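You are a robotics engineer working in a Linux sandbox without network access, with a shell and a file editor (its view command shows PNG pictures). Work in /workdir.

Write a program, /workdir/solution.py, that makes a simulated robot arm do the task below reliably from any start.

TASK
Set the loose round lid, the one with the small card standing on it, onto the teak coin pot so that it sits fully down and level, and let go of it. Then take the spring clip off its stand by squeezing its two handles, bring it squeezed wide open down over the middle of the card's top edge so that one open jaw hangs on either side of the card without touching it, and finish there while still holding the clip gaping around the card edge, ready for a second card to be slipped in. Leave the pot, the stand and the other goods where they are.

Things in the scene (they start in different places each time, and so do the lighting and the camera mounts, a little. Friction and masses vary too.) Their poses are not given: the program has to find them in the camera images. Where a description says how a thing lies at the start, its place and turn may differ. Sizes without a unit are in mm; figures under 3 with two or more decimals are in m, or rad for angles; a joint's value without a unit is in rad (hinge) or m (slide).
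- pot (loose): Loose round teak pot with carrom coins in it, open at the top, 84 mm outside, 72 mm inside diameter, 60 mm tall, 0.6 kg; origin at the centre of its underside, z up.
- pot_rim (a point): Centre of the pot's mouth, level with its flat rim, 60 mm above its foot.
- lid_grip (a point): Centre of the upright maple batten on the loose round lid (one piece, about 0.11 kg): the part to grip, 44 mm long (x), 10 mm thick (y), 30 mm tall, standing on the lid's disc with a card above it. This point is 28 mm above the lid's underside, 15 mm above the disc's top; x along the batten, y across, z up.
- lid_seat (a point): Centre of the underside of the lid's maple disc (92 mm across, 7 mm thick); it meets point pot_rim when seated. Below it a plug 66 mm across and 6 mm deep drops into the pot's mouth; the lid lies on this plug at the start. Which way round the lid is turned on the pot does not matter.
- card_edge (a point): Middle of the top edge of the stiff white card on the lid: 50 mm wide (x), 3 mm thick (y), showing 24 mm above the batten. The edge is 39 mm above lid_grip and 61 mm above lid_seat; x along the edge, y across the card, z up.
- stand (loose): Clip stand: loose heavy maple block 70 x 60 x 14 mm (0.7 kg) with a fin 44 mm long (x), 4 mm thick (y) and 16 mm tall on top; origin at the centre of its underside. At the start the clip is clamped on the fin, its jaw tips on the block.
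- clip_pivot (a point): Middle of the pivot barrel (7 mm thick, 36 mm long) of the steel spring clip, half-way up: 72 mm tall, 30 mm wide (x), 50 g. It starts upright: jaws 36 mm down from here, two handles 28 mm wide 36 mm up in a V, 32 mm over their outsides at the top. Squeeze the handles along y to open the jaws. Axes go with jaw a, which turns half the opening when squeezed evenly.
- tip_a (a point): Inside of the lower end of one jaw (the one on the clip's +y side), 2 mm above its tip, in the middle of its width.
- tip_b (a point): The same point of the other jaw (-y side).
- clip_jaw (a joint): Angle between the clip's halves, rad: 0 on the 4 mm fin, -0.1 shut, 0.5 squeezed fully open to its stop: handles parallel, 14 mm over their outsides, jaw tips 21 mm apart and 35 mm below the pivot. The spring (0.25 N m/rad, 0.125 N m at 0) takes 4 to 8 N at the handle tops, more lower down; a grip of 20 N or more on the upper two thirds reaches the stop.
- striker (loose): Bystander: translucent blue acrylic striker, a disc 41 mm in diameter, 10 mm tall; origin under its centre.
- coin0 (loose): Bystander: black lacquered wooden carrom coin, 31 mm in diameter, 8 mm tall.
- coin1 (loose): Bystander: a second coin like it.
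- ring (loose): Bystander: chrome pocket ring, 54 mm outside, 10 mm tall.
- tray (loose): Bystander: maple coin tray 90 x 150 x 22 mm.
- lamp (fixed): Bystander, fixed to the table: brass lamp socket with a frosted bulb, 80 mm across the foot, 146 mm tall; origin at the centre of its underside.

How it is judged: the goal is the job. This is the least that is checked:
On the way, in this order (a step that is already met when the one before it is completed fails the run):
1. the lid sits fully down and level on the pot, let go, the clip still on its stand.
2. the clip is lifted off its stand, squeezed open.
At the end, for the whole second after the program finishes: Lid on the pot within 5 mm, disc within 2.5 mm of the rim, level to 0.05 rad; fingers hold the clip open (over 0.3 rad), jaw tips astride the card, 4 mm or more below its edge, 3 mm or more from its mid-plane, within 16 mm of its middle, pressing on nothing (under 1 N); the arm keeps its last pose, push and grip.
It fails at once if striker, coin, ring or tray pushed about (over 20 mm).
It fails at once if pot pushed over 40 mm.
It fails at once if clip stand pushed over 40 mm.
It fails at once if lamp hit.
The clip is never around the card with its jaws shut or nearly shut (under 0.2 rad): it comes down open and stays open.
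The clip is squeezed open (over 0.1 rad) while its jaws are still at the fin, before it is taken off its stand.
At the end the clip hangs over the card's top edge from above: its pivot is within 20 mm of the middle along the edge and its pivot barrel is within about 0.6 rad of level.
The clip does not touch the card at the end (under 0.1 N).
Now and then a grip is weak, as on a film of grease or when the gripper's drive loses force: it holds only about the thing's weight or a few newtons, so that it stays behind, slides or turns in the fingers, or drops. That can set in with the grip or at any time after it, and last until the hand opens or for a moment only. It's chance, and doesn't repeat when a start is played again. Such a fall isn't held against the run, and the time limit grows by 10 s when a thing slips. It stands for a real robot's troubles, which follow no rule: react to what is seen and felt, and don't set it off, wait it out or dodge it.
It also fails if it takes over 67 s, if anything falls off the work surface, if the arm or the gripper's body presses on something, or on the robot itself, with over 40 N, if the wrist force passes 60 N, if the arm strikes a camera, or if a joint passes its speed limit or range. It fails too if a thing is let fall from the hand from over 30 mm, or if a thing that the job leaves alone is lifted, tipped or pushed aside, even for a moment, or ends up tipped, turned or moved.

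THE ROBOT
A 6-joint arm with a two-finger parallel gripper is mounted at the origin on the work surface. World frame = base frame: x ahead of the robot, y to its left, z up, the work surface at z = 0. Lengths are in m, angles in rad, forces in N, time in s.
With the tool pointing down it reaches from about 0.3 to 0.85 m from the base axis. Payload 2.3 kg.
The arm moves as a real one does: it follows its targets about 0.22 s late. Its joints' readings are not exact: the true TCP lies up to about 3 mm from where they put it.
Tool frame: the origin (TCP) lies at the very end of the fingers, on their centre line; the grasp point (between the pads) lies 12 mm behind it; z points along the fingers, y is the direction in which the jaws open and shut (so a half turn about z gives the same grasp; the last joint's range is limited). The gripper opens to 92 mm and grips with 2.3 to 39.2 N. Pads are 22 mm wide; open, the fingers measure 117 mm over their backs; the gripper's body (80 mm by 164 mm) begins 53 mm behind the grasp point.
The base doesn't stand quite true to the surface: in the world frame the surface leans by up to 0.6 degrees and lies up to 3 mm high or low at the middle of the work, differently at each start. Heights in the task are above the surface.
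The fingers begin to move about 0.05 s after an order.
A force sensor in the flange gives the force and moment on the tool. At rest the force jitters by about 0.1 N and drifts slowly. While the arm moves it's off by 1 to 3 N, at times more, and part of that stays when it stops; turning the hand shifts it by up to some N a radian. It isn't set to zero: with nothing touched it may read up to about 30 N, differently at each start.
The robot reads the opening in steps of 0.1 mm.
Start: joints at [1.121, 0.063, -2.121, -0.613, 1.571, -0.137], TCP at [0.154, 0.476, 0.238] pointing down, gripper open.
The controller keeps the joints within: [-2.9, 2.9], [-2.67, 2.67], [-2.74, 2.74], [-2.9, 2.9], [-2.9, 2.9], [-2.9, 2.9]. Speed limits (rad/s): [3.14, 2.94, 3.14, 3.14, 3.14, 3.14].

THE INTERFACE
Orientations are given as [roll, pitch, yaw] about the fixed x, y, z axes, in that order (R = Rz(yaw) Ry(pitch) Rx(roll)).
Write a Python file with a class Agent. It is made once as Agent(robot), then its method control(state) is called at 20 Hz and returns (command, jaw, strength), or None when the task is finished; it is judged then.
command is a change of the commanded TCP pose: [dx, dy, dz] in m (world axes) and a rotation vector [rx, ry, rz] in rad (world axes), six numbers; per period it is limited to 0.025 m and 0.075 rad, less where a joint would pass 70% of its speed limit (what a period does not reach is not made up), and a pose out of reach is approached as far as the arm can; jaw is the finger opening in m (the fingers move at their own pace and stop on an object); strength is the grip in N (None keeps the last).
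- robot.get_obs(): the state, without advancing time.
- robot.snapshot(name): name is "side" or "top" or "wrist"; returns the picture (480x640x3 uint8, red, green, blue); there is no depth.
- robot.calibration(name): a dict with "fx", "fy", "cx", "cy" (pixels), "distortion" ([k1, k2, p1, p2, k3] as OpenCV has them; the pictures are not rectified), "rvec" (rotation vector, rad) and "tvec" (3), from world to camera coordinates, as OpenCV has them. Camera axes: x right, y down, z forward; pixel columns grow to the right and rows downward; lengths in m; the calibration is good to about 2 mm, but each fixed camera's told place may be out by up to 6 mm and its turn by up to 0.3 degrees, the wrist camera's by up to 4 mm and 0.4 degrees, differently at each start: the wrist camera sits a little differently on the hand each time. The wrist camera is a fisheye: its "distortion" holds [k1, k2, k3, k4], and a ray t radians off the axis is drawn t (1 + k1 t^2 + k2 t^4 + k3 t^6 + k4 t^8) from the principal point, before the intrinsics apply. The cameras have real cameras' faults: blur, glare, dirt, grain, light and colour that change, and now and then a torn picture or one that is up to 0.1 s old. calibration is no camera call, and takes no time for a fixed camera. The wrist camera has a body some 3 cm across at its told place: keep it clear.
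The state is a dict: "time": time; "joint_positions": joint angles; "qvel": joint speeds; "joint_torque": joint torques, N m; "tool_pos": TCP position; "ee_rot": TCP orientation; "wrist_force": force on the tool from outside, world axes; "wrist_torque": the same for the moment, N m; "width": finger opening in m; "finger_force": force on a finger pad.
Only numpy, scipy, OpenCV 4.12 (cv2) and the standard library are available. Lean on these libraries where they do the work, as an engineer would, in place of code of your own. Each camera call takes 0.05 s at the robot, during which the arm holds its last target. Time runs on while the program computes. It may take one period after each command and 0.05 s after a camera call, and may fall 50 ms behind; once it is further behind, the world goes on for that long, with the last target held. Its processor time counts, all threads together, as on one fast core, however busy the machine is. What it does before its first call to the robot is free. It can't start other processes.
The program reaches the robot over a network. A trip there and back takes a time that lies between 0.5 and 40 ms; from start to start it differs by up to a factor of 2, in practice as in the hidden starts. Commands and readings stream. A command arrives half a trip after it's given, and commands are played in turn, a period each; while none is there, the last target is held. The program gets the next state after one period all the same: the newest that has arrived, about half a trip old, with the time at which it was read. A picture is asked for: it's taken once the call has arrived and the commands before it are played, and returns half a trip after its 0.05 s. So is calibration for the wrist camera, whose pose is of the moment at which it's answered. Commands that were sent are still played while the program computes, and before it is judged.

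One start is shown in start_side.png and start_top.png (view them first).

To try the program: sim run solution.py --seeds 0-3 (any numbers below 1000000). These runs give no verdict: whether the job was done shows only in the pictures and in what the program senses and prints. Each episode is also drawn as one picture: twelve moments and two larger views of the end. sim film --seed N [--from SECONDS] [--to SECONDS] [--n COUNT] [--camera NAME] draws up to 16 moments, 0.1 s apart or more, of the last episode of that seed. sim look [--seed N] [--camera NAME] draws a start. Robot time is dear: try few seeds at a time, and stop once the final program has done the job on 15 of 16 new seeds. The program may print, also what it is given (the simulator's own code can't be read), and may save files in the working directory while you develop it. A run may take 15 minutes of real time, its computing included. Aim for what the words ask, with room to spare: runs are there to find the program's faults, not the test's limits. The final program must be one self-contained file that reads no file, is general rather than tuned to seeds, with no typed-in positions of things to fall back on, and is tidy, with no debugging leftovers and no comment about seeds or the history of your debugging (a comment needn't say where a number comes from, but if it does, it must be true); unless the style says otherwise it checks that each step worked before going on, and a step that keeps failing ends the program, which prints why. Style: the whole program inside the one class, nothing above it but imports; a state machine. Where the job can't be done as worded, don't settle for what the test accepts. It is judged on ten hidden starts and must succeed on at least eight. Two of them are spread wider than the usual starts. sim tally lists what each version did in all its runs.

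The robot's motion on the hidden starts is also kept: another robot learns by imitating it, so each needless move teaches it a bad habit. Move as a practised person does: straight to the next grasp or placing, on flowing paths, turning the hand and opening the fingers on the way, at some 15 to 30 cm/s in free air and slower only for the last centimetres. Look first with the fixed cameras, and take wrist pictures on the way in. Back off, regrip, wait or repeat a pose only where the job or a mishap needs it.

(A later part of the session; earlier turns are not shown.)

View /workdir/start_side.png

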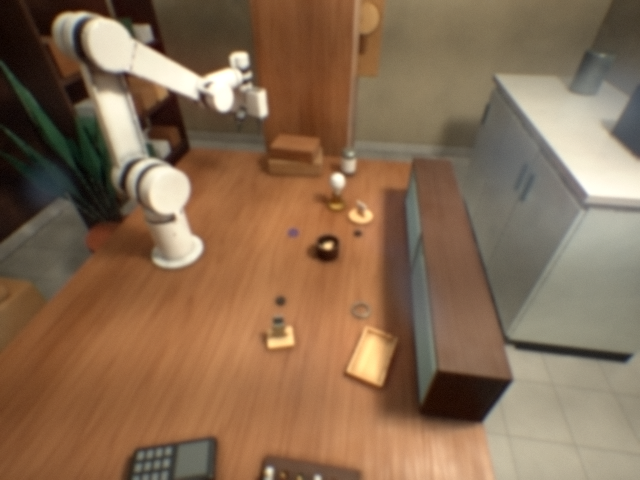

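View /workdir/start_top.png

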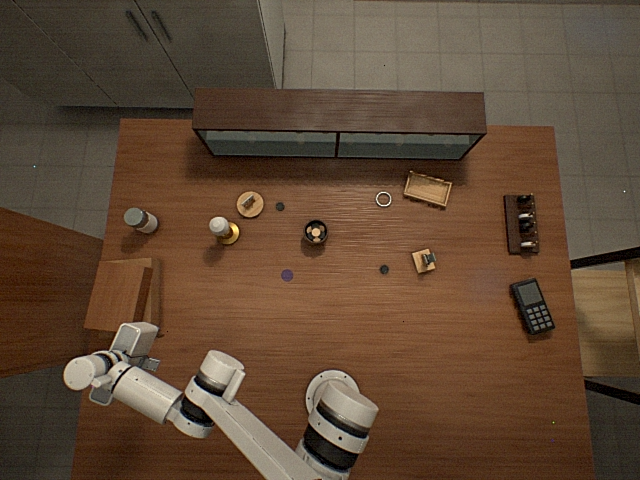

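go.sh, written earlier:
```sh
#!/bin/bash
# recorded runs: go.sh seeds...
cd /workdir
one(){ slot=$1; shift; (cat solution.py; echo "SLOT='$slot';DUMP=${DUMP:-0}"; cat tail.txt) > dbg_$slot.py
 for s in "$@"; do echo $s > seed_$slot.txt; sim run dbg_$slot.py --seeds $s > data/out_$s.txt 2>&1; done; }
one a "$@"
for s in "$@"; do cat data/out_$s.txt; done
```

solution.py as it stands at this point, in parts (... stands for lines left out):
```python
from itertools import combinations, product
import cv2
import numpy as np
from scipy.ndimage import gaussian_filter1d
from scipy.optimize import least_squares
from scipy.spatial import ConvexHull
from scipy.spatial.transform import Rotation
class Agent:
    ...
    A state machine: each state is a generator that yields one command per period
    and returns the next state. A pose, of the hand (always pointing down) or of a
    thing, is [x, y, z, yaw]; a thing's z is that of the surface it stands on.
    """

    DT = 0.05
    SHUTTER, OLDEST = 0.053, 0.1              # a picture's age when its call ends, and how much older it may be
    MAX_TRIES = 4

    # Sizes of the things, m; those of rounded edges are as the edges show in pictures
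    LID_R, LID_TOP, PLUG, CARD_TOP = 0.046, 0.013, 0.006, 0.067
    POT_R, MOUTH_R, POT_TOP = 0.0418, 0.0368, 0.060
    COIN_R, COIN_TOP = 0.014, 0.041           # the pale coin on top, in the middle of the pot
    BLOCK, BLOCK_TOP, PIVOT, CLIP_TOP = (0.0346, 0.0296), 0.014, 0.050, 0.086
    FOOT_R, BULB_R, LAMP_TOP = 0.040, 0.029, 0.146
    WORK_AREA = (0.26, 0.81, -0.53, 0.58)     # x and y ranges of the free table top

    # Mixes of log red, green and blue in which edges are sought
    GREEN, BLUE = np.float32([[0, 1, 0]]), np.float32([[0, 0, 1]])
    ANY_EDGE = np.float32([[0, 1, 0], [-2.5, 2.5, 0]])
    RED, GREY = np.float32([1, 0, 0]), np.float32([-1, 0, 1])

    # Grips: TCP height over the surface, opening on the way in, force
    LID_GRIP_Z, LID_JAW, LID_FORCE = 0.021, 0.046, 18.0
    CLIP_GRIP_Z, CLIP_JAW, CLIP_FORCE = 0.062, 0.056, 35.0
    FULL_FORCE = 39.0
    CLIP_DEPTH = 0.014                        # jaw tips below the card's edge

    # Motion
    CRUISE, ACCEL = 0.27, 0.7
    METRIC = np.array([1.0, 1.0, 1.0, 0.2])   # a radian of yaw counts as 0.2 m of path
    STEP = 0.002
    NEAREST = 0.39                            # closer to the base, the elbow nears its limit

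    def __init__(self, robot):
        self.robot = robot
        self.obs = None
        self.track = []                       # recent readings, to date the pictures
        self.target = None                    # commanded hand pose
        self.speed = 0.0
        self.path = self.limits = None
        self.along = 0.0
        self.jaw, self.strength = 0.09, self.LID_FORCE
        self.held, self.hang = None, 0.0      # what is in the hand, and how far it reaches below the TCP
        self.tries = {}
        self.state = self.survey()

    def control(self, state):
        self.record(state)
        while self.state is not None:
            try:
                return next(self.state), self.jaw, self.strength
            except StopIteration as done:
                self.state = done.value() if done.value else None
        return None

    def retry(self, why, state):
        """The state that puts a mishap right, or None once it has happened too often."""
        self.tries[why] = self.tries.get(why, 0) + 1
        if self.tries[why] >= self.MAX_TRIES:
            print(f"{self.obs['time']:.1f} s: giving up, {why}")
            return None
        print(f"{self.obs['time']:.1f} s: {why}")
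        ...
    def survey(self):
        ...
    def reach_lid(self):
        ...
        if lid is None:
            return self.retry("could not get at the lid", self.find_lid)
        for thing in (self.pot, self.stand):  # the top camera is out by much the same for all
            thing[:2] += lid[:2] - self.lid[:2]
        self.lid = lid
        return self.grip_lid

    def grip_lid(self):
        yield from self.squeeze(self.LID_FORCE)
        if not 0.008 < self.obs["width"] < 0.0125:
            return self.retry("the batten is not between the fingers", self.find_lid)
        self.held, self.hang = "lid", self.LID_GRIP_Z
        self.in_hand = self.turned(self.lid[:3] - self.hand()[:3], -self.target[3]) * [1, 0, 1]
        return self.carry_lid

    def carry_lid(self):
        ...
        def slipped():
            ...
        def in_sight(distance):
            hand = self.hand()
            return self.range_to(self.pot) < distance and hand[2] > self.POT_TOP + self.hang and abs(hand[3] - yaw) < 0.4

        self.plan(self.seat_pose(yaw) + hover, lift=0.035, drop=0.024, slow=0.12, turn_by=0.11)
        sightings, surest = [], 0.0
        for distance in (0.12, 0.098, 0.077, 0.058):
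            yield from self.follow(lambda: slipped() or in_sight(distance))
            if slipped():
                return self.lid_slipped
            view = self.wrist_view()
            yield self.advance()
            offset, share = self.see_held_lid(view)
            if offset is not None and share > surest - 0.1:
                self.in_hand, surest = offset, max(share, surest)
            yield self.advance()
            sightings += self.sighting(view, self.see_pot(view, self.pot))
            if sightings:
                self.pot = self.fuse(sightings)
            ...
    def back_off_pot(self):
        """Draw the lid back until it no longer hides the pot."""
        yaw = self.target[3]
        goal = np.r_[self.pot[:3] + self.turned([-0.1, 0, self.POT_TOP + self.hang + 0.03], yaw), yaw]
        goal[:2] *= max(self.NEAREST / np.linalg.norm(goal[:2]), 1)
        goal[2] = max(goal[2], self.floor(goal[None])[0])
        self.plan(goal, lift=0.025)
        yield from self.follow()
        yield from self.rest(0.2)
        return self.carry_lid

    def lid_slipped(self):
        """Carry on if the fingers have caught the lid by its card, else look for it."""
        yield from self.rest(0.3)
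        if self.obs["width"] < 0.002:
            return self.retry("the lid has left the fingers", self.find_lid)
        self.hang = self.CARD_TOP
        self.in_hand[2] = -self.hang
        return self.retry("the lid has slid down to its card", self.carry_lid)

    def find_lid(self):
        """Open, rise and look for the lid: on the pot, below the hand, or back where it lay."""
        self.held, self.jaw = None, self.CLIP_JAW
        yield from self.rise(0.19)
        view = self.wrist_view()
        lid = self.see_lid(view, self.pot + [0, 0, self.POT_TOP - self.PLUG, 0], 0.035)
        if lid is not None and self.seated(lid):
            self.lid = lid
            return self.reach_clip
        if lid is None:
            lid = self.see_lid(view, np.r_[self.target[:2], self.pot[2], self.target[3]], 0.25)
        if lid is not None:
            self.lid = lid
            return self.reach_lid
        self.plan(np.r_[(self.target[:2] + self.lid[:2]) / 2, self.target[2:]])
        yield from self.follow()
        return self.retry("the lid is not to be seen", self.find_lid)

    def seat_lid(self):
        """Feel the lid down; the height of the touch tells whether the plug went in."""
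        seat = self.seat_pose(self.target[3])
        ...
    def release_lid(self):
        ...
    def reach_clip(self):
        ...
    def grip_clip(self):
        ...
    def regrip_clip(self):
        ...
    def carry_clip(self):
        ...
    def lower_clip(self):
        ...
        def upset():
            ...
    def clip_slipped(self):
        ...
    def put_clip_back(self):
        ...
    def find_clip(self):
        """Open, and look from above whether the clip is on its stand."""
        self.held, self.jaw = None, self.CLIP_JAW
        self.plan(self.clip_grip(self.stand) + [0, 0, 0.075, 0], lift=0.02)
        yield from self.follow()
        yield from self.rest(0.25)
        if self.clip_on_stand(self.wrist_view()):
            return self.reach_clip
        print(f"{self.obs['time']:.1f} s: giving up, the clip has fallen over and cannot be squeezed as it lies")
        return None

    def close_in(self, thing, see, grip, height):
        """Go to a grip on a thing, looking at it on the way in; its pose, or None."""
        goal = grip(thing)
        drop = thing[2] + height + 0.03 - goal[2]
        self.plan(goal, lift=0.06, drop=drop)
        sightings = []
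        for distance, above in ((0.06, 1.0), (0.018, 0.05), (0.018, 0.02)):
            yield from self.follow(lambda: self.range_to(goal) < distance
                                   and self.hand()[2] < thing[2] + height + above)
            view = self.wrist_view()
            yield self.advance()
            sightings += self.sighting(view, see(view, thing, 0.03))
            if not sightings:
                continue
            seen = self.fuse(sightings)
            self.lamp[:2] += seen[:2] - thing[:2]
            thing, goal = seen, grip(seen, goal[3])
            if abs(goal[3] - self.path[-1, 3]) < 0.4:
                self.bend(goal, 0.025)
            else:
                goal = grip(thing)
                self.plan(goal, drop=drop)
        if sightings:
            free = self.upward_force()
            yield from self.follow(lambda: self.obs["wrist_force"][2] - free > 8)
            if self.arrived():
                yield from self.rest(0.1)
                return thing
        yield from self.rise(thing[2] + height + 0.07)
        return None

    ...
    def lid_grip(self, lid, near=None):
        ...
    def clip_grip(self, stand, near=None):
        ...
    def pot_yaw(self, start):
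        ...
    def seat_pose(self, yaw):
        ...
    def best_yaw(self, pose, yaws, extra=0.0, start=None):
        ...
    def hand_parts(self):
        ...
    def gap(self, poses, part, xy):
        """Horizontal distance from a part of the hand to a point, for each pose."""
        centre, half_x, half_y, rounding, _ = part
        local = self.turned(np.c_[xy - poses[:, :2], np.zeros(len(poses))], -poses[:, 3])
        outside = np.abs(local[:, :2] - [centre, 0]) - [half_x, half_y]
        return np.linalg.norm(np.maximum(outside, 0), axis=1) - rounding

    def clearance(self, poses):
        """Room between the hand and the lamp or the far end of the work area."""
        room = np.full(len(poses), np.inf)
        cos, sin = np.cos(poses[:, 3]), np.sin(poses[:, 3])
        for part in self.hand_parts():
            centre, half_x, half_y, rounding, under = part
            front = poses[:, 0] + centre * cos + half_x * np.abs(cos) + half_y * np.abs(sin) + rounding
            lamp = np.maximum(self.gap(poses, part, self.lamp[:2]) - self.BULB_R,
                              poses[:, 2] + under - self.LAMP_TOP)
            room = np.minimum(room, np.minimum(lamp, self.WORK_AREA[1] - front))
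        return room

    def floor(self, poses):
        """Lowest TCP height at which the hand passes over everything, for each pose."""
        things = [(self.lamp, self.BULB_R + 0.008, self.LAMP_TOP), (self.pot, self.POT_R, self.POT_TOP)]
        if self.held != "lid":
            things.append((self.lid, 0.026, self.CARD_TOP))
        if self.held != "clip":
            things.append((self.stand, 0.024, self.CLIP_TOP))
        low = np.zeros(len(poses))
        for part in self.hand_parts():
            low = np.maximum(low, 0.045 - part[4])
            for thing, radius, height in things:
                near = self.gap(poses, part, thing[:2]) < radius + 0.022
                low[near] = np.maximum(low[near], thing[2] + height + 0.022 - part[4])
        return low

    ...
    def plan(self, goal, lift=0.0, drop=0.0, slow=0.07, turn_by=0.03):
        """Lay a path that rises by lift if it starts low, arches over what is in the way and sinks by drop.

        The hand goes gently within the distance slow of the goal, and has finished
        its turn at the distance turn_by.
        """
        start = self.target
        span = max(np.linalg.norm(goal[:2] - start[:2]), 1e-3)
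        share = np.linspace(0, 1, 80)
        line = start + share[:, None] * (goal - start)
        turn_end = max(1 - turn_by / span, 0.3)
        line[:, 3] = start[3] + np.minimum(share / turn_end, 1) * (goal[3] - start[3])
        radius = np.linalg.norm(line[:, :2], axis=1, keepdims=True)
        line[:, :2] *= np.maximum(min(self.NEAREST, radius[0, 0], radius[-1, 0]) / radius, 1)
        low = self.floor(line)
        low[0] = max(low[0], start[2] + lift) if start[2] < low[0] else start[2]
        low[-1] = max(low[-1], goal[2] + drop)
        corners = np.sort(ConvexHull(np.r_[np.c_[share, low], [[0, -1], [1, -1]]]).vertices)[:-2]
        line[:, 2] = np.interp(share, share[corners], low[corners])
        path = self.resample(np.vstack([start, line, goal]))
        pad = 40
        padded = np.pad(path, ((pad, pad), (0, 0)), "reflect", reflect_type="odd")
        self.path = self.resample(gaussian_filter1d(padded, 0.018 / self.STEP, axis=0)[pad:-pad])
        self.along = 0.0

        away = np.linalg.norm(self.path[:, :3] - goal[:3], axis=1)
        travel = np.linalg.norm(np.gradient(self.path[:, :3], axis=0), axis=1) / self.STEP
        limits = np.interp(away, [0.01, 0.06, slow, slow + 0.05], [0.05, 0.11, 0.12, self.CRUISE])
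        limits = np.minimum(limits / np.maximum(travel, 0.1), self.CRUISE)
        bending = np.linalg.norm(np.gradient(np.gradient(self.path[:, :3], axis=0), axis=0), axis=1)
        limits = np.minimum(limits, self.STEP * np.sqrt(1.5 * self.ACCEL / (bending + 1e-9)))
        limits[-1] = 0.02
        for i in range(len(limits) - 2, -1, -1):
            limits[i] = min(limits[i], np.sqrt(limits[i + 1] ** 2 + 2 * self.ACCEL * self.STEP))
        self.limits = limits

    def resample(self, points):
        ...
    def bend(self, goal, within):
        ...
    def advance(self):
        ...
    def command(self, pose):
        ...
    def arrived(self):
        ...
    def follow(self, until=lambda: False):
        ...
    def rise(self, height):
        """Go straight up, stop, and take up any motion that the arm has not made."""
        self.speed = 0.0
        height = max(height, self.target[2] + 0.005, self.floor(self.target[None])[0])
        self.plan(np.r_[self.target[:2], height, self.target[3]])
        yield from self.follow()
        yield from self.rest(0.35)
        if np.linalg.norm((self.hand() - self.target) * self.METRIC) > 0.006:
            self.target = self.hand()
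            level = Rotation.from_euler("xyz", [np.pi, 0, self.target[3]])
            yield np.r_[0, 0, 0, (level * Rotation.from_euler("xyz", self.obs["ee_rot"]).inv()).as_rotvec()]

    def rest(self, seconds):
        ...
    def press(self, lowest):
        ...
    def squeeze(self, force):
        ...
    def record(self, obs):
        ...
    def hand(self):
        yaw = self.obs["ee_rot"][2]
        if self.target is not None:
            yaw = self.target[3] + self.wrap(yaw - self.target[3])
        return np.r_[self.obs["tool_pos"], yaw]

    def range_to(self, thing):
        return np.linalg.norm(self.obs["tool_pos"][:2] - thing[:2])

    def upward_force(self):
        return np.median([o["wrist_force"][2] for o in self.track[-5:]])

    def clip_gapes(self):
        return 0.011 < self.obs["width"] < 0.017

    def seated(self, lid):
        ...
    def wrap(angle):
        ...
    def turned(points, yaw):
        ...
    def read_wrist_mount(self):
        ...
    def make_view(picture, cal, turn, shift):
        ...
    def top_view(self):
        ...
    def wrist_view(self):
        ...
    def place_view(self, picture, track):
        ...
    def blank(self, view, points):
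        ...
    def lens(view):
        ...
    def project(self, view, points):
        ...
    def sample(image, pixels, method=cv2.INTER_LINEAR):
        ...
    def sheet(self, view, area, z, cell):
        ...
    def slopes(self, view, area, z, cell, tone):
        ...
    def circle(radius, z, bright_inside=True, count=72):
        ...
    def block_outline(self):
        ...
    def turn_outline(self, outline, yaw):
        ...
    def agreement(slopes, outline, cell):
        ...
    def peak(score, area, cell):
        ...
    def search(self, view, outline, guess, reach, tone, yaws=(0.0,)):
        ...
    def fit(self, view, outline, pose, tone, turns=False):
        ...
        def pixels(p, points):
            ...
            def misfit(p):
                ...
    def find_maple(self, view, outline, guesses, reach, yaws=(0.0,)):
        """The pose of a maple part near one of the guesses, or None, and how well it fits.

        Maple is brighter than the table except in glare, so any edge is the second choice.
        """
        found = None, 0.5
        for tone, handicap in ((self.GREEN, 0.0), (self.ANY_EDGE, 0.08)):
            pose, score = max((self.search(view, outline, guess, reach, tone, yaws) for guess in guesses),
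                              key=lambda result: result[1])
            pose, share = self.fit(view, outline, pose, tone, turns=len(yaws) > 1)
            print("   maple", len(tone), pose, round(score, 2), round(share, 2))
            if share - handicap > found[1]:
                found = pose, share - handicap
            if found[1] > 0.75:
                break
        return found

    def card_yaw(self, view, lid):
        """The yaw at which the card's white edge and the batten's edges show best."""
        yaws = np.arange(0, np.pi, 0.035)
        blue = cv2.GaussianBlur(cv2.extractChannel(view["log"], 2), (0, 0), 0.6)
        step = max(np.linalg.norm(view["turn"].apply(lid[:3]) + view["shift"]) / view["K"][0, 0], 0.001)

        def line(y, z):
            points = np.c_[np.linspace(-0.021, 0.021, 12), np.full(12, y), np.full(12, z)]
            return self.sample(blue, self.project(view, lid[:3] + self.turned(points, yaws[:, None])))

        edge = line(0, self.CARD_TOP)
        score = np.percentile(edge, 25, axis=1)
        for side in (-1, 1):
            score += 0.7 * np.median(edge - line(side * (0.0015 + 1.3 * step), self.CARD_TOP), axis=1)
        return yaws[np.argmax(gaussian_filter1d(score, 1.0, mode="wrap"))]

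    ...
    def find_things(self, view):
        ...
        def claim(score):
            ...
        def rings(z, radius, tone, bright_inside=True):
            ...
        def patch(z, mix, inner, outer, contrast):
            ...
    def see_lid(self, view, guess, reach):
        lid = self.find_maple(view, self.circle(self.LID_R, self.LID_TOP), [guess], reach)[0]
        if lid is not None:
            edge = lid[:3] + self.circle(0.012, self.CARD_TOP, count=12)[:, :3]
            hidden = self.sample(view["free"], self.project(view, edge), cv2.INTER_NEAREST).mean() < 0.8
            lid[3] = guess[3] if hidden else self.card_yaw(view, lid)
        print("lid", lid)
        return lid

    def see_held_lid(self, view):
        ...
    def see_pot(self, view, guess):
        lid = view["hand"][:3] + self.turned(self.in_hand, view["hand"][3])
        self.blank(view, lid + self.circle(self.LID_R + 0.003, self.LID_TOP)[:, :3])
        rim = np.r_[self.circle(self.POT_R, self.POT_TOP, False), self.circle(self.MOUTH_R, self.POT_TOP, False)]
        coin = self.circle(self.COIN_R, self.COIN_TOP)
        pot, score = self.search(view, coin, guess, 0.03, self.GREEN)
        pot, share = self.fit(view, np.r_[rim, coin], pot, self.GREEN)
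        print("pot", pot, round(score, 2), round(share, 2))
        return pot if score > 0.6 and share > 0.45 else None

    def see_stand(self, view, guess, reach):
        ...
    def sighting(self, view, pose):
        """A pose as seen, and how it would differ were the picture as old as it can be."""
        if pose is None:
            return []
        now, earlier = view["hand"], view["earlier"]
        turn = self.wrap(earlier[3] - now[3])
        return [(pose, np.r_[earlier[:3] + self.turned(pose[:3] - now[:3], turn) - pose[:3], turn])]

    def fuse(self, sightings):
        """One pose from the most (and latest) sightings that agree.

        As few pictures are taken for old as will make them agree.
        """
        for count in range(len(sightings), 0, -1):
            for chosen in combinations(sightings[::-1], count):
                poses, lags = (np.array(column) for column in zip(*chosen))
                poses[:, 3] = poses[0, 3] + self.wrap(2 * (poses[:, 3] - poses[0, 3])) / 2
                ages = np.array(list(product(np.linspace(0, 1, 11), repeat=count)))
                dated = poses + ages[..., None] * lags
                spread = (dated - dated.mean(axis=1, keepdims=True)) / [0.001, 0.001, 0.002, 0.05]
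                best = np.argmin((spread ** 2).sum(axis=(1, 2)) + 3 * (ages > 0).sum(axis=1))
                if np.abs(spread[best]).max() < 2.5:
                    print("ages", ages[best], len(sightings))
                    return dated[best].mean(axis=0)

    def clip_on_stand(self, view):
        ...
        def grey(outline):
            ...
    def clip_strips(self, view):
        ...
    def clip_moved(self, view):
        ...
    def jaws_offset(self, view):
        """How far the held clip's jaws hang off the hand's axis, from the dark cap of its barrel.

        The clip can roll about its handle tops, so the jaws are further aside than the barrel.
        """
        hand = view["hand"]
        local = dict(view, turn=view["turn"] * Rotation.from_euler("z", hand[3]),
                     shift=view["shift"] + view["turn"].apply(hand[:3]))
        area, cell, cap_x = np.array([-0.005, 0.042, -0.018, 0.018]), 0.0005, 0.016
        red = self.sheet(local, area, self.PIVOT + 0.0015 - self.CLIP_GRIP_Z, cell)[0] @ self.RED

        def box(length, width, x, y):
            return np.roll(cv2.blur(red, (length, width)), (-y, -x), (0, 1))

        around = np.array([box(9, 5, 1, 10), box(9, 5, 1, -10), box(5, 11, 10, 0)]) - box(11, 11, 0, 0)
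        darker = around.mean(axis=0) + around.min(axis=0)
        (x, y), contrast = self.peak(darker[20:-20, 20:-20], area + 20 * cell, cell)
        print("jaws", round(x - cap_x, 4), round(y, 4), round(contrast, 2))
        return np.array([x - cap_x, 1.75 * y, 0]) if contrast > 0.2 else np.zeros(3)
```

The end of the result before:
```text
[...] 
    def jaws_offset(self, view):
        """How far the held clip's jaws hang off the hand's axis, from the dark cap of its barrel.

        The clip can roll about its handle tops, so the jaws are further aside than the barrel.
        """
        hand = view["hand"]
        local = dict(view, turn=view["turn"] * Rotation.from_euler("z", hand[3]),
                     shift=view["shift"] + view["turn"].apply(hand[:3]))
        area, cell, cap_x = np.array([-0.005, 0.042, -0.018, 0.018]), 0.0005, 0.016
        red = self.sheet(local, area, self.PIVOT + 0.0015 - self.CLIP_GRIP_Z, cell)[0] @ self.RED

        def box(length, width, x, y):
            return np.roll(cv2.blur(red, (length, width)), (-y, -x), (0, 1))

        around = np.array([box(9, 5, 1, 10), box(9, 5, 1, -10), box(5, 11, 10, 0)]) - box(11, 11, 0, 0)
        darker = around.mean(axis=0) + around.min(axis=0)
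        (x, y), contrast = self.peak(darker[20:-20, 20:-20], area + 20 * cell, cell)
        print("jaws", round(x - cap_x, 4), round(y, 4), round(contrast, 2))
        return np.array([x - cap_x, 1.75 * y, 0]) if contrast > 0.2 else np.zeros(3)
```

```bash
cd /workdir; cp solution.py sol_dbgprints.py; python3 - <<'E'
import re
s=open('solution.py').read()
def rep(a,b):
    global s
    assert s.count(a)==1,(s.count(a),a)
    s=s.replace(a,b)
def between(a,b,new):
    global s
    i=s.index(a);j=s.index(b,i) if b else len(s);s=s[:i]+new+s[j:]
s=re.sub(r'^ *print\("[^\n]*\n','',s,flags=re.M)
s=re.sub(r'^.*self\.second = .*\n','',s,flags=re.M)
between("    DT = 0.05","    def control(",'''    DT = 0.05
    MAX_TRIES = 4

    # Sizes of the things, m; rounded edges as they show in pictures
    LID_R, LID_TOP, PLUG, CARD_TOP = 0.046, 0.013, 0.006, 0.067
    POT_R, MOUTH_R, POT_TOP = 0.0418, 0.0368, 0.060
    COIN_R, COIN_TOP = 0.014, 0.041           # the pale coin on top, in the middle of the pot
    BLOCK, BLOCK_TOP = (0.0346, 0.0296), 0.014
    PIVOT, CLIP_TOP = 0.050, 0.086
    FOOT_R, BULB_R, LAMP_TOP = 0.040, 0.029, 0.146
    WORK_AREA = (0.26, 0.81, -0.53, 0.58)     # x and y ranges of the table top, up to the cabinet

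    # Pictures
    SHUTTER = 0.053                           # a picture's usual age when its call ends, s
    OLDEST = 0.1                              # how much older it may be, s
    RED, GREY = np.float32([1, 0, 0]), np.float32([-1, 0, 1])         # mixes of log red, green, blue
    GREEN, BLUE = np.float32([[0, 1, 0]]), np.float32([[0, 0, 1]])    # tones: see slopes()
    ANY_EDGE = np.float32([[0, 1, 0], [-2.5, 2.5, 0]])
    POT_NOISE = (0.0008, 0.0008, 0.002, 0.05)                         # scatter of one sighting
    MAPLE_NOISE = (0.0012, 0.0012, 0.0035, 0.05)

    # Grips: TCP height over the surface, opening on the way in, force
    LID_GRIP_Z, LID_JAW, LID_FORCE = 0.021, 0.046, 18.0
    CLIP_GRIP_Z, CLIP_JAW, CLIP_FORCE = 0.062, 0.056, 35.0
    FULL_FORCE = 39.0
    CLIP_DEPTH = 0.014                        # jaw tips below the card's edge

    # Motion
    CRUISE, ACCEL = 0.27, 0.7
    METRIC = np.array([1.0, 1.0, 1.0, 0.2])   # a radian of yaw counts as 0.2 m of path
    STEP = 0.002                              # spacing of a path's points
    NEAREST = 0.39                            # closer to the base, the elbow nears its limit

    def __init__(self, robot):
        self.robot = robot
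        self.obs = None
        self.track = []                       # recent readings, to date the pictures
        self.top_cal = self.wrist_cal = self.mount = None
        self.lid = self.pot = self.stand = self.lamp = None
        self.target = None                    # commanded hand pose
        self.path = self.limits = None
        self.along = self.speed = 0.0
        self.jaw, self.strength = 0.09, self.LID_FORCE
        self.held, self.hang = None, 0.0      # what is in the hand, and how far it reaches below the TCP
        self.in_hand = None                   # the held lid's underside, from the TCP
        self.as_gripped = None                # how the clip looked when it was taken
        self.tries = {}
        self.state = self.survey()

''')
rep('''    def grip_lid(self):
        yield from self.squeeze(self.LID_FORCE)
''','''    def grip_lid(self):
        """Shut the fingers on the batten."""
        yield from self.squeeze(self.LID_FORCE)
''')
rep('''        self.held, self.hang = "lid", self.LID_GRIP_Z
''','''        if self.obs["finger_force"] < self.LID_FORCE / 3:
            self.jaw = self.LID_JAW
            yield from self.rest(0.2)
            return self.retry("the grip on the lid is weak", self.grip_lid)
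        self.held, self.hang = "lid", self.LID_GRIP_Z
''')
rep('''            return self.range_to(self.pot) < distance and hand[2] > self.POT_TOP + self.hang and abs(hand[3] - yaw) < 0.4
''','''            return (self.range_to(self.pot) < distance and hand[2] > self.POT_TOP + self.hang
                    and abs(hand[3] - yaw) < 0.4)
''')
rep("self.pot = self.fuse(sightings)","self.pot = self.fuse(sightings, self.POT_NOISE)")
rep("seen = self.fuse(sightings)","seen = self.fuse(sightings, self.MAPLE_NOISE)")
rep("def fuse(self, sightings):","def fuse(self, sightings, noise):")
rep("/ [0.001, 0.001, 0.002, 0.05]","/ noise")
rep("+ 3 * (ages > 0)","+ 5 * (ages > 0)")
between("        yaw = self.target[3]\n        goal = np.r_[self.pot[:3] + self.turned([-0.1","    def lid_slipped",'''        yaw = self.target[3]
        turns = np.linspace(-np.pi, np.pi, 25)
        spots = self.pot[:3] + self.turned([-0.1, 0, self.POT_TOP + self.hang + 0.03], yaw + turns)
        spots = np.c_[spots, np.full(len(turns), yaw)]
        room = np.minimum(self.clearance(spots) - 0.03, np.linalg.norm(spots[:, :2], axis=1) - self.NEAREST)
        goal = spots[np.argmin(np.abs(turns) + 200 * np.maximum(-room, 0))]
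        goal[2] = max(goal[2], self.floor(goal[None])[0])
        self.plan(goal, lift=0.025)
        yield from self.follow()
        yield from self.settle()
        return self.carry_lid

''')
rep('''            lid = self.see_lid(view, np.r_[self.target[:2], self.pot[2], self.target[3]], 0.25)
''','''            lid = self.see_lid(view, np.r_[self.target[:2], self.pot[2], self.target[3]], 0.25)
            if lid is not None and np.linalg.norm(lid[:2] - self.pot[:2]) < self.POT_R:
                lid = None                    # that circle is the pot's own rim
''')
rep('''        yield from self.rest(0.25)
        if self.clip_on_stand''','''        yield from self.settle()
        if self.clip_on_stand''')
rep('''        for distance, above in ((0.06, 1.0), (0.018, 0.05), (0.018, 0.02)):
            yield from''','''        for distance, above in ((0.06, 1.0), (0.018, 0.05), (0.018, 0.02)):
            if above < 0.03 and not sightings:
                break
            yield from''')
rep('''            if self.arrived():
                yield from self.rest(0.1)
                return thing
''','''            if self.arrived() and self.range_to(goal) < 0.007:
                yield from self.rest(0.1)
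                return thing
''')
rep('''        yield from self.follow()
        yield from self.rest(0.35)
''','''        yield from self.follow()
        yield from self.settle()

    def settle(self):
        """Come to rest, and write off any commanded motion that the arm has not made."""
        yield from self.rest(0.35)
''')
rep("Go straight up, stop, and take up any motion that the arm has not made.","Go straight up and stop.")
between("    def clearance(","    def floor(",'''    def room_ahead(self, poses):
        """Room between the hand and the far end of the work area, for each pose."""
        cos, sin = np.cos(poses[:, 3]), np.sin(poses[:, 3])
        front = np.max([centre * cos + half_x * np.abs(cos) + half_y * np.abs(sin) + rounding
                        for centre, half_x, half_y, rounding, _ in self.hand_parts()], axis=0)
        return self.WORK_AREA[1] - poses[:, 0] - front

    def clearance(self, poses):
        """Room between the hand and the lamp or the far end of the work area, for each pose."""
        lamp = [np.maximum(self.gap(poses, part, self.lamp[:2]) - self.BULB_R, poses[:, 2] + part[4] - self.LAMP_TOP)
                for part in self.hand_parts()]
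        return np.min(lamp + [self.room_ahead(poses)], axis=0)

''')
rep('''        low = self.floor(line)
''','''        room = self.room_ahead(line)
        line[:, 0] -= np.maximum(min(0.02, room[0], room[-1]) - room, 0)
        low = self.floor(line)
''')
rep('''        if lid is not None:
            edge = lid[:3] + self.circle(0.012, self.CARD_TOP, count=12)[:, :3]
            hidden = self.sample(view["free"], self.project(view, edge), cv2.INTER_NEAREST).mean() < 0.8
            lid[3] = guess[3] if hidden else self.card_yaw(view, lid)
''','''        if lid is None or not -0.018 < lid[2] - guess[2] < 0.03:
            return None
        edge = lid[:3] + self.circle(0.012, self.CARD_TOP, count=12)[:, :3]
        hidden = self.sample(view["free"], self.project(view, edge), cv2.INTER_NEAREST).mean() < 0.8
        lid[3] = guess[3] if hidden else self.card_yaw(view, lid)
''')
rep('''            pose, score = max((self.search(view, outline, guess, reach, tone, yaws) for guess in guesses),
                              key=lambda result: result[1])''','''            pose, _ = max((self.search(view, outline, guess, reach, tone, yaws) for guess in guesses),
                          key=lambda result: result[1])''')
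rep("the card's white edge and the batten's edges show best","the card's white top edge shows best")
rep("return pot if score > 0.6 and","return pot if score > 0.5 and")
rep("        red = self.sheet(local, area, self.PIVOT + 0.0015 - self.CLIP_GRIP_Z, cell)[0] @ self.RED","        woody = self.sheet(local, area, self.PIVOT + 0.0015 - self.CLIP_GRIP_Z, cell)[0] @ (self.RED - 1.5 * self.GREY)")
rep("cv2.blur(red, (length","cv2.blur(woody, (length")
rep("if contrast > 0.2 else","if contrast > 0.4 else")
open('solution.py','w').write(s)
t=open('tail.txt').read()
t=t.replace("    def dump(s):","""    def say(s, *a): print('     ', *a)
    def fuse(s, S, n):
        r = super().fuse(S, n); s.lastfuse = ('fuse', r, [x[0][:3] - r[:3] for x in S]); return r
    def press(s, low):
        r = yield from super().press(low); s.say('press', r, 'dz %.4f' % (s.hand()[2] - low - .012), 'in_hand', s.in_hand); return r
    def seated(s, lid):
        s.say('seated?', lid[:3] - s.pot[:3] - [0, 0, .054]); return super().seated(lid)
    def jaws_offset(s, v):
        r = super().jaws_offset(v); s.say('jaws', r); return r
    def dump(s):""").replace("        if new != name: print(","        if new != name and name in ('reach_lid','reach_clip','carry_lid') and hasattr(s,'lastfuse'): s.say(*s.lastfuse)\n        if new != name: print(")
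open('tail.txt','w').write(t)
E
grep -n "print\|.\{121,\}" solution.py; sed -n '/    def close_in/,/# -* outlines/p' solution.py;  DUMP=1 FAULT="('carry_lid',1.2,0.006,0.5)" ./go.sh 17
```

```text
81:            print(f"{self.obs['time']:.1f} s: giving up, {why}")
83:        print(f"{self.obs['time']:.1f} s: {why}")
318:        print(f"{self.obs['time']:.1f} s: giving up, the clip has fallen over and cannot be squeezed as it lies")
    def close_in(self, thing, see, grip, height):
        """Go to a grip on a thing, looking at it on the way in; its pose, or None."""
        goal = grip(thing)
        drop = thing[2] + height + 0.03 - goal[2]
        self.plan(goal, lift=0.06, drop=drop)
        sightings = []
        for distance, above in ((0.06, 1.0), (0.018, 0.05), (0.018, 0.02)):
            if above < 0.03 and not sightings:
                break
            yield from self.follow(lambda: self.range_to(goal) < distance
                                   and self.hand()[2] < thing[2] + height + above)
            view = self.wrist_view()
            yield self.advance()
            sightings += self.sighting(view, see(view, thing, 0.03))
            if not sightings:
                continue
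            seen = self.fuse(sightings, self.MAPLE_NOISE)
            self.lamp[:2] += seen[:2] - thing[:2]
            thing, goal = seen, grip(seen, goal[3])
            if abs(goal[3] - self.path[-1, 3]) < 0.4:
                self.bend(goal, 0.025)
            else:
                goal = grip(thing)
                self.plan(goal, drop=drop)
        if sightings:
            free = self.upward_force()
            yield from self.follow(lambda: self.obs["wrist_force"][2] - free > 8)
            if self.arrived() and self.range_to(goal) < 0.007:
                yield from self.rest(0.1)
                return thing
        yield from self.rise(thing[2] + height + 0.07)
        return None

    # ------------------------------------------------------------ hand poses

    def lid_grip(self, lid, near=None):
        """The grip on the batten, set off sideways where the hand would lack room."""
        pose = lid + [0, 0, self.LID_GRIP_Z, 0]
        yaws = pose[3] + np.pi * np.arange(-3, 4)
        if near is None:
            onward = [abs(self.pot_yaw(np.r_[pose[:3], y]) - y) for y in yaws]
            near = self.best_yaw(pose, yaws, 1.3 * np.array(onward))
        pose[3] = yaws[np.argmin(np.abs(yaws - near))]
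        shifts = np.array([(x, y, 0) for x in np.linspace(-0.008, 0.008, 5) for y in np.linspace(-0.012, 0.012, 7)])
        poses = pose + np.c_[self.turned(shifts, pose[3]), np.zeros(len(shifts))]
        return poses[np.argmin(np.linalg.norm(shifts, axis=1) + 3 * np.maximum(0.014 - self.clearance(poses), 0))]

    def clip_grip(self, stand, near=None):
        """The grip on the handles; the small block gives its height poorly, so the pot's counts too."""
        doubt = 0.001 + 0.005 * np.linalg.norm(stand[:2] - self.pot[:2])
        surface = np.average([stand[2], self.pot[2]], weights=[0.003 ** -2, doubt ** -2])
        pose = np.r_[stand[:2], surface + self.CLIP_GRIP_Z, stand[3]]
        yaws = pose[3] + np.pi * np.arange(-3, 4)
        pose[3] = self.best_yaw(pose, yaws) if near is None else yaws[np.argmin(np.abs(yaws - near))]
        return pose

    def pot_yaw(self, start):
        """The hand's yaw at the pot: the camera must lead, or the lid hides the pot."""
        way = self.pot[:2] - start[:2]
        yaws = start[3] + np.arange(-60, 61) * 0.08
        astray = np.abs(self.wrap(yaws - np.arctan2(way[1], way[0])))
        pose = np.r_[self.pot[:2], self.POT_TOP + self.LID_GRIP_Z - self.PLUG, 0]
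        return self.best_yaw(pose, yaws, 4 * np.maximum(astray - 0.7, 0), start[3])

    def seat_pose(self, yaw):
        seat = self.pot[:3] + [0, 0, self.POT_TOP - self.PLUG]
        return np.r_[seat - self.turned(self.in_hand, yaw), yaw]

    def best_yaw(self, pose, yaws, extra=0.0, start=None):
        """Of these yaws, the least turn that the last joint and the surroundings allow."""
        start = self.target[3] if start is None else start
        poses = np.tile(pose, (len(yaws), 1))
        poses[:, 3] = yaws
        last_joint = np.arctan2(pose[1], pose[0]) - 0.14 - yaws
        cramped = np.maximum(0.025 - self.clearance(poses), 0)
        cost = np.abs(yaws - start) + extra + 200 * cramped + 100 * (np.abs(last_joint) > 2.75)
        return yaws[np.argmin(cost)]

    # ------------------------------------------------------------ free space

    def hand_parts(self):
        """Boxes of the hand: centre x, half length in x and y, rounding, underside over the TCP."""
        parts = [(0, 0.012, max(self.jaw, 0.014) / 2 + 0.014, 0, 0.0),
                 (0, 0.040, 0.082, 0, 0.065),
                 (0.070, 0, 0.012, 0.022, 0.130)]
        if self.held == "lid":
            parts.append((0, 0, 0, self.LID_R, -self.hang))
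        if self.held == "clip":
            parts.append((0, 0.018, 0.012, 0, -self.hang))
        return parts

    def gap(self, poses, part, xy):
        """Horizontal distance from a part of the hand to a point, for each pose."""
        centre, half_x, half_y, rounding, _ = part
        local = self.turned(np.c_[xy - poses[:, :2], np.zeros(len(poses))], -poses[:, 3])
        outside = np.abs(local[:, :2] - [centre, 0]) - [half_x, half_y]
        return np.linalg.norm(np.maximum(outside, 0), axis=1) - rounding

    def room_ahead(self, poses):
        """Room between the hand and the far end of the work area, for each pose."""
        cos, sin = np.cos(poses[:, 3]), np.sin(poses[:, 3])
        front = np.max([centre * cos + half_x * np.abs(cos) + half_y * np.abs(sin) + rounding
                        for centre, half_x, half_y, rounding, _ in self.hand_parts()], axis=0)
        return self.WORK_AREA[1] - poses[:, 0] - front

    def clearance(self, poses):
        """Room between the hand and the lamp or the far end of the work area, for each pose."""
        lamp = [np.maximum(self.gap(poses, part, self.lamp[:2]) - self.BULB_R, poses[:, 2] + part[4] - self.LAMP_TOP)
                for part in self.hand_parts()]
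        return np.min(lamp + [self.room_ahead(poses)], axis=0)

    def floor(self, poses):
        """Lowest TCP height at which the hand passes over everything, for each pose."""
        things = [(self.lamp, self.BULB_R + 0.008, self.LAMP_TOP), (self.pot, self.POT_R, self.POT_TOP)]
        if self.held != "lid":
            things.append((self.lid, 0.026, self.CARD_TOP))
        if self.held != "clip":
            things.append((self.stand, 0.024, self.CLIP_TOP))
        low = np.zeros(len(poses))
        for part in self.hand_parts():
            low = np.maximum(low, 0.045 - part[4])
            for thing, radius, height in things:
                near = self.gap(poses, part, thing[:2]) < radius + 0.022
                low[near] = np.maximum(low[near], thing[2] + height + 0.022 - part[4])
        return low

    # ---------------------------------------------------------------- motion

    def plan(self, goal, lift=0.0, drop=0.0, slow=0.07, turn_by=0.03):
        """Lay a path that rises by lift if it starts low, arches over what is in the way and sinks by drop.

        The hand goes gently within the distance slow of the goal, and has finished
        its turn at the distance turn_by.
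        """
        start = self.target
        span = max(np.linalg.norm(goal[:2] - start[:2]), 1e-3)
        share = np.linspace(0, 1, 80)
        line = start + share[:, None] * (goal - start)
        turn_end = max(1 - turn_by / span, 0.3)
        line[:, 3] = start[3] + np.minimum(share / turn_end, 1) * (goal[3] - start[3])
        radius = np.linalg.norm(line[:, :2], axis=1, keepdims=True)
        line[:, :2] *= np.maximum(min(self.NEAREST, radius[0, 0], radius[-1, 0]) / radius, 1)
        room = self.room_ahead(line)
        line[:, 0] -= np.maximum(min(0.02, room[0], room[-1]) - room, 0)
        low = self.floor(line)
        low[0] = max(low[0], start[2] + lift) if start[2] < low[0] else start[2]
        low[-1] = max(low[-1], goal[2] + drop)
        corners = np.sort(ConvexHull(np.r_[np.c_[share, low], [[0, -1], [1, -1]]]).vertices)[:-2]
        line[:, 2] = np.interp(share, share[corners], low[corners])
        path = self.resample(np.vstack([start, line, goal]))
        pad = 40
        padded = np.pad(path, ((pad, pad), (0, 0)), "reflect", reflect_type="odd")
        self.path = self.resample(gaussian_filter1d(padded, 0.018 / self.STEP, axis=0)[pad:-pad])
        self.along = 0.0

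        away = np.linalg.norm(self.path[:, :3] - goal[:3], axis=1)
        travel = np.linalg.norm(np.gradient(self.path[:, :3], axis=0), axis=1) / self.STEP
        limits = np.interp(away, [0.01, 0.06, slow, slow + 0.05], [0.05, 0.11, 0.12, self.CRUISE])
        limits = np.minimum(limits / np.maximum(travel, 0.1), self.CRUISE)
        bending = np.linalg.norm(np.gradient(np.gradient(self.path[:, :3], axis=0), axis=0), axis=1)
        limits = np.minimum(limits, self.STEP * np.sqrt(1.5 * self.ACCEL / (bending + 1e-9)))
        limits[-1] = 0.02
        for i in range(len(limits) - 2, -1, -1):
            limits[i] = min(limits[i], np.sqrt(limits[i + 1] ** 2 + 2 * self.ACCEL * self.STEP))
        self.limits = limits

    def resample(self, points):
        length = np.r_[0, np.cumsum(np.linalg.norm(np.diff(points, axis=0) * self.METRIC, axis=1))]
        even = np.linspace(0, length[-1], max(int(length[-1] / self.STEP), 2) + 1)
        return np.column_stack([np.interp(even, length, column) for column in points.T])

    def bend(self, goal, within):
        """Ease the rest of the path over to a corrected goal."""
        ahead = np.arange(len(self.path)) - self.along
        share = np.clip(ahead / max(min(within / self.STEP, ahead[-1]), 1e-6), 0, 1)
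        self.path = self.path + (share ** 2 * (3 - 2 * share))[:, None] * (goal - self.path[-1])

    def advance(self):
        """The command for one period along the path."""
        index = np.arange(len(self.path))
        self.speed = min(self.speed + self.ACCEL * self.DT, np.interp(self.along, index, self.limits))
        self.along = min(self.along + self.speed * self.DT / self.STEP, index[-1])
        return self.command(np.array([np.interp(self.along, index, column) for column in self.path.T]))

    def command(self, pose):
        change = np.clip(pose - self.target, [-0.014, -0.014, -0.014, -0.07], [0.014, 0.014, 0.014, 0.07])
        self.target = self.target + change
        return np.r_[change[:3], 0.0, 0.0, change[3]]

    def arrived(self):
        return np.abs(self.path[-1] - self.target).max() < 1e-6

    def follow(self, until=lambda: False):
        """Go along the path until the condition holds or the path ends."""
        while not self.arrived() and not until():
            yield self.advance()

    def rise(self, height):
        """Go straight up and stop."""
        self.speed = 0.0
        height = max(height, self.target[2] + 0.005, self.floor(self.target[None])[0])
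        self.plan(np.r_[self.target[:2], height, self.target[3]])
        yield from self.follow()
        yield from self.settle()

    def settle(self):
        """Come to rest, and write off any commanded motion that the arm has not made."""
        yield from self.rest(0.35)
        if np.linalg.norm((self.hand() - self.target) * self.METRIC) > 0.006:
            self.target = self.hand()
            level = Rotation.from_euler("xyz", [np.pi, 0, self.target[3]])
            yield np.r_[0, 0, 0, (level * Rotation.from_euler("xyz", self.obs["ee_rot"]).inv()).as_rotvec()]

    def rest(self, seconds):
        self.speed = 0.0
        for _ in range(round(seconds / self.DT)):
            yield np.zeros(6)

    def press(self, lowest):
        """Sink slowly until something bears the load; True if it does."""
        free = self.upward_force()
        waited = 0
        while waited < 7:
            waited += self.target[2] <= lowest + 1e-6
            yield self.command(np.r_[self.target[:2], max(self.target[2] - 0.012 * self.DT, lowest), self.target[3]])
            if self.obs["wrist_force"][2] - free > 3.5:
                yield self.command(np.r_[self.target[:2], self.hand()[2], self.target[3]])
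                return True
        return False

    def squeeze(self, force):
        """Shut the fingers and wait until they stand still."""
        self.jaw, self.strength = 0.0, force
        yield from self.rest(0.2)
        for _ in range(30):
            before = self.obs["width"]
            yield np.zeros(6)
            if abs(self.obs["width"] - before) < 0.0003 and self.obs["finger_force"] > 1:
                return

    # -------------------------------------------------------------- readings

    def record(self, obs):
        self.obs = obs
        if not self.track or obs["time"] > self.track[-1]["time"]:
            self.track = self.track[-19:] + [obs]

    def hand(self):
        yaw = self.obs["ee_rot"][2]
        if self.target is not None:
            yaw = self.target[3] + self.wrap(yaw - self.target[3])
        return np.r_[self.obs["tool_pos"], yaw]

    def range_to(self, thing):
        return np.linalg.norm(self.obs["tool_pos"][:2] - thing[:2])

    def upward_force(self):
        return np.median([o["wrist_force"][2] for o in self.track[-5:]])

    def clip_gapes(self):
        return 0.011 < self.obs["width"] < 0.017

    def seated(self, lid):
        offset = lid[:3] - self.pot[:3] - [0, 0, self.POT_TOP - self.PLUG]
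        return np.linalg.norm(offset[:2]) < 0.004 and -0.006 < offset[2] < 0.0035

    @staticmethod
    def wrap(angle):
        return (angle + np.pi) % (2 * np.pi) - np.pi

    @staticmethod
    def turned(points, yaw):
        x, y, z = np.moveaxis(np.asarray(points), -1, 0)
        cos, sin = np.cos(yaw), np.sin(yaw)
        return np.stack(np.broadcast_arrays(cos * x - sin * y, sin * x + cos * y, z), axis=-1)

    # --------------------------------------------------------------- cameras

    def read_wrist_mount(self):
        self.wrist_cal = self.robot.calibration("wrist")
        to_camera = Rotation.from_rotvec(self.wrist_cal["rvec"])
        self.mount = (to_camera * Rotation.from_euler("xyz", self.obs["ee_rot"]),
                      to_camera.apply(self.obs["tool_pos"]) + self.wrist_cal["tvec"])

    @staticmethod
    def make_view(picture, cal, turn, shift):
        """A picture, on a log scale, with the camera that took it."""
        return {"log": cv2.log(picture.astype(np.float32) + 8), "turn": turn, "shift": np.asarray(shift, float),
                "K": np.array([[cal["fx"], 0, cal["cx"]], [0, cal["fy"], cal["cy"]], [0, 0, 1.0]]),
                "D": np.asarray(cal["distortion"], float), "free": np.ones(picture.shape[:2], np.uint8)}

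    def top_view(self):
        picture = np.mean([self.robot.snapshot("top") for _ in range(2)], axis=0, dtype=np.float32)
        return self.make_view(picture, self.top_cal, Rotation.from_rotvec(self.top_cal["rvec"]), self.top_cal["tvec"])

    def wrist_view(self):
        picture = self.robot.snapshot("wrist")
        self.record(self.robot.get_obs())
        return self.place_view(picture, self.track)

    def place_view(self, picture, track):
        """A wrist view, posed where the hand was when the camera call began."""
        times = [o["time"] for o in track]
        readings = np.array([np.r_[o["tool_pos"], o["ee_rot"]] for o in track])
        readings[:, 3:] = np.unwrap(readings[:, 3:], axis=0)
        tool, earlier = np.array([np.interp(times[-1] - self.SHUTTER - np.array([0, self.OLDEST]), times, column)
                                  for column in readings.T]).T
        tool_turn = Rotation.from_euler("xyz", tool[3:])
        turn = self.mount[0] * tool_turn.inv()
        view = self.make_view(picture, self.wrist_cal, turn, self.mount[1] - turn.apply(tool[:3]))
        view["hand"], view["earlier"] = tool[[0, 1, 2, 5]], earlier[[0, 1, 2, 5]]
        view["free"][330:] = 0                # the gripper's body
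        for side in (-1, 1):
            finger = [(x, side * (track[-1]["width"] / 2 + y), z)
                      for z, half, thick in ((0.002, 0.012, 0.010), (-0.05, 0.016, 0.022))
                      for x in (-half, half) for y in (-0.003, thick)]
            self.blank(view, tool[:3] + tool_turn.apply(finger))
        return view

    def blank(self, view, points):
        """Mark the part of a view that these points enclose as hidden."""
        cv2.fillConvexPoly(view["free"], cv2.convexHull(self.project(view, points).round().astype(np.int32)), 0)

    @staticmethod
    def lens(view):
        return cv2.fisheye if len(view["D"]) == 4 else cv2

    def project(self, view, points):
        flat = np.ascontiguousarray(points, float).reshape(-1, 1, 3)
        pixels = self.lens(view).projectPoints(flat, view["turn"].as_rotvec(), view["shift"], view["K"], view["D"])[0]
        return pixels.reshape(np.shape(points)[:-1] + (2,))

    @staticmethod
    def sample(image, pixels, method=cv2.INTER_LINEAR):
        grid = pixels.reshape(len(pixels), -1, 2).astype(np.float32)
        return cv2.remap(image, grid, None, method, borderMode=cv2.BORDER_REPLICATE).reshape(
            pixels.shape[:-1] + image.shape[2:])

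    def sheet(self, view, area, z, cell):
        """A view redrawn on the level plane at z, and what of it is free."""
        turn = view["turn"].as_matrix()
        to_ray = np.column_stack([turn[:, 0] * cell, turn[:, 1] * cell, turn @ [area[0], area[2], z] + view["shift"]])
        size = (round((area[1] - area[0]) / cell), round((area[3] - area[2]) / cell))
        maps = self.lens(view).initUndistortRectifyMap(view["K"], view["D"], np.linalg.inv(to_ray), np.eye(3),
                                                       size, cv2.CV_32FC1)
        return (cv2.remap(view["log"], *maps, cv2.INTER_LINEAR, borderMode=cv2.BORDER_REPLICATE),
                cv2.remap(view["free"], *maps, cv2.INTER_NEAREST))

    def slopes(self, view, area, z, cell, tone):
        """Edge directions on a sheet as complex numbers, faded out where the edges are weak.

        A tone of one row gives the way to the brighter side. With more rows the angles are
        doubled, so that an edge counts whichever side is brighter.
        """
        image, free = self.sheet(view, area, z, cell)
        mixes = [cv2.GaussianBlur(image @ row, (0, 0), 0.9) for row in tone]
        slopes = np.array([cv2.Sobel(mix, -1, 1, 0) + 1j * cv2.Sobel(mix, -1, 0, 1) for mix in mixes], np.complex64)
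        power = (np.abs(slopes) ** 2).sum(axis=0)
        power += 4 * np.median(power[::3, ::3]) + 1e-6
        if len(tone) == 1:
            return free * slopes[0] / np.sqrt(power), 1
        return free * (slopes ** 2).sum(axis=0) / power, 2

    # -------------------------------------------------------------- outlines
seed 17: ran (28.5 s, 0.09 s of it while the program computed)
  peaks (forces smoothed over 0.04 s; joint_speed as a share of its limit): {'wrist_N': 10.6, 'joint_speed': 0.38}
  printed:
      0.00 -> reach_lid w=0.0918 f=0.0
          fuse [ 0.5118 -0.2497 -0.0048  0.1633] [array([-0.0001, -0.0018,  0.004 ]), array([ 0.0008, -0.0001, -0.0013]), array([-0.0007,  0.0019, -0.0027])]
      4.84 -> grip_lid w=0.0460 f=0.0
      5.29 -> carry_lid w=0.0099 f=17.9
      FAULT at 6.5167
          fuse [ 0.6034 -0.1468  0.0011  0.    ] [array([0.0005, 0.0004, 0.0002]), array([-0.0003, -0.0002, -0.0001]), array([-0.0003, -0.0004,  0.0002]), array([ 0.0001,  0.0002, -0.0003])]
      7.24 -> lid_slipped w=0.0035 f=0.0
    7.5 s: the lid has left the fingers
      7.54 -> find_lid w=0.0004 f=0.0
      9.04 -> reach_lid w=0.0561 f=0.0
          fuse [ 0.5129 -0.1785 -0.0004  0.805 ] [array([ 0.0002, -0.0002,  0.0006]), array([-0.0003,  0.    , -0.0007]), array([0.0001, 0.0002, 0.0001])]
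      11.28 -> grip_lid w=0.0460 f=0.0
      11.73 -> carry_lid w=0.0099 f=18.0
          fuse [ 0.5129 -0.1785 -0.0004  0.805 ] [array([ 0.0002, -0.0002,  0.0006]), array([-0.0003,  0.    , -0.0007]), array([0.0001, 0.0002, 0.0001])]
      12.18 -> lid_slipped w=0.0053 f=0.0
    12.5 s: the lid has left the fingers
      12.48 -> find_lid w=0.0004 f=0.0
      14.18 -> reach_lid w=0.0561 f=0.0
          fuse [ 0.514  -0.1794 -0.0012  0.7817] [array([-0.0007, -0.    , -0.0014]), array([ 0.0003, -0.    ,  0.    ]), array([0.0004, 0.    , 0.0014])]
      16.07 -> grip_lid w=0.0460 f=0.0
      16.52 -> carry_lid w=0.0099 f=18.0
          fuse [ 0.603  -0.1457  0.0009 -0.    ] [array([0.0004, 0.0001, 0.0028]), array([0.0025, 0.0007, 0.0029]), array([-0.0003, -0.0001, -0.0011]), array([-0.0004, -0.0001, -0.0011])]
      18.82 -> seat_lid w=0.0099 f=18.0
          press True dz -0.0005 in_hand [ 0.0002  0.     -0.0211]
      20.02 -> release_lid w=0.0099 f=18.0
          seated? [ 0.0013 -0.     -0.0004]
      20.22 -> reach_clip w=0.0231 f=0.0
          fuse [0.5311 0.2017 0.0023 0.3213] [array([ 0.0003, -0.0006,  0.0007]), array([0.    , 0.0001, 0.    ]), array([-0.0003,  0.0005, -0.0007])]
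      23.42 -> grip_clip w=0.0561 f=0.0
      23.92 -> carry_clip w=0.0135 f=35.0
          jaws [ 0.002  -0.0009  0.    ]
      25.98 -> lower_clip w=0.0135 f=34.9
      27.13 -> None w=0.0135 f=34.9
seed 17 drawn, picture: /workdir/pics/film_92_17.png
1 run
```

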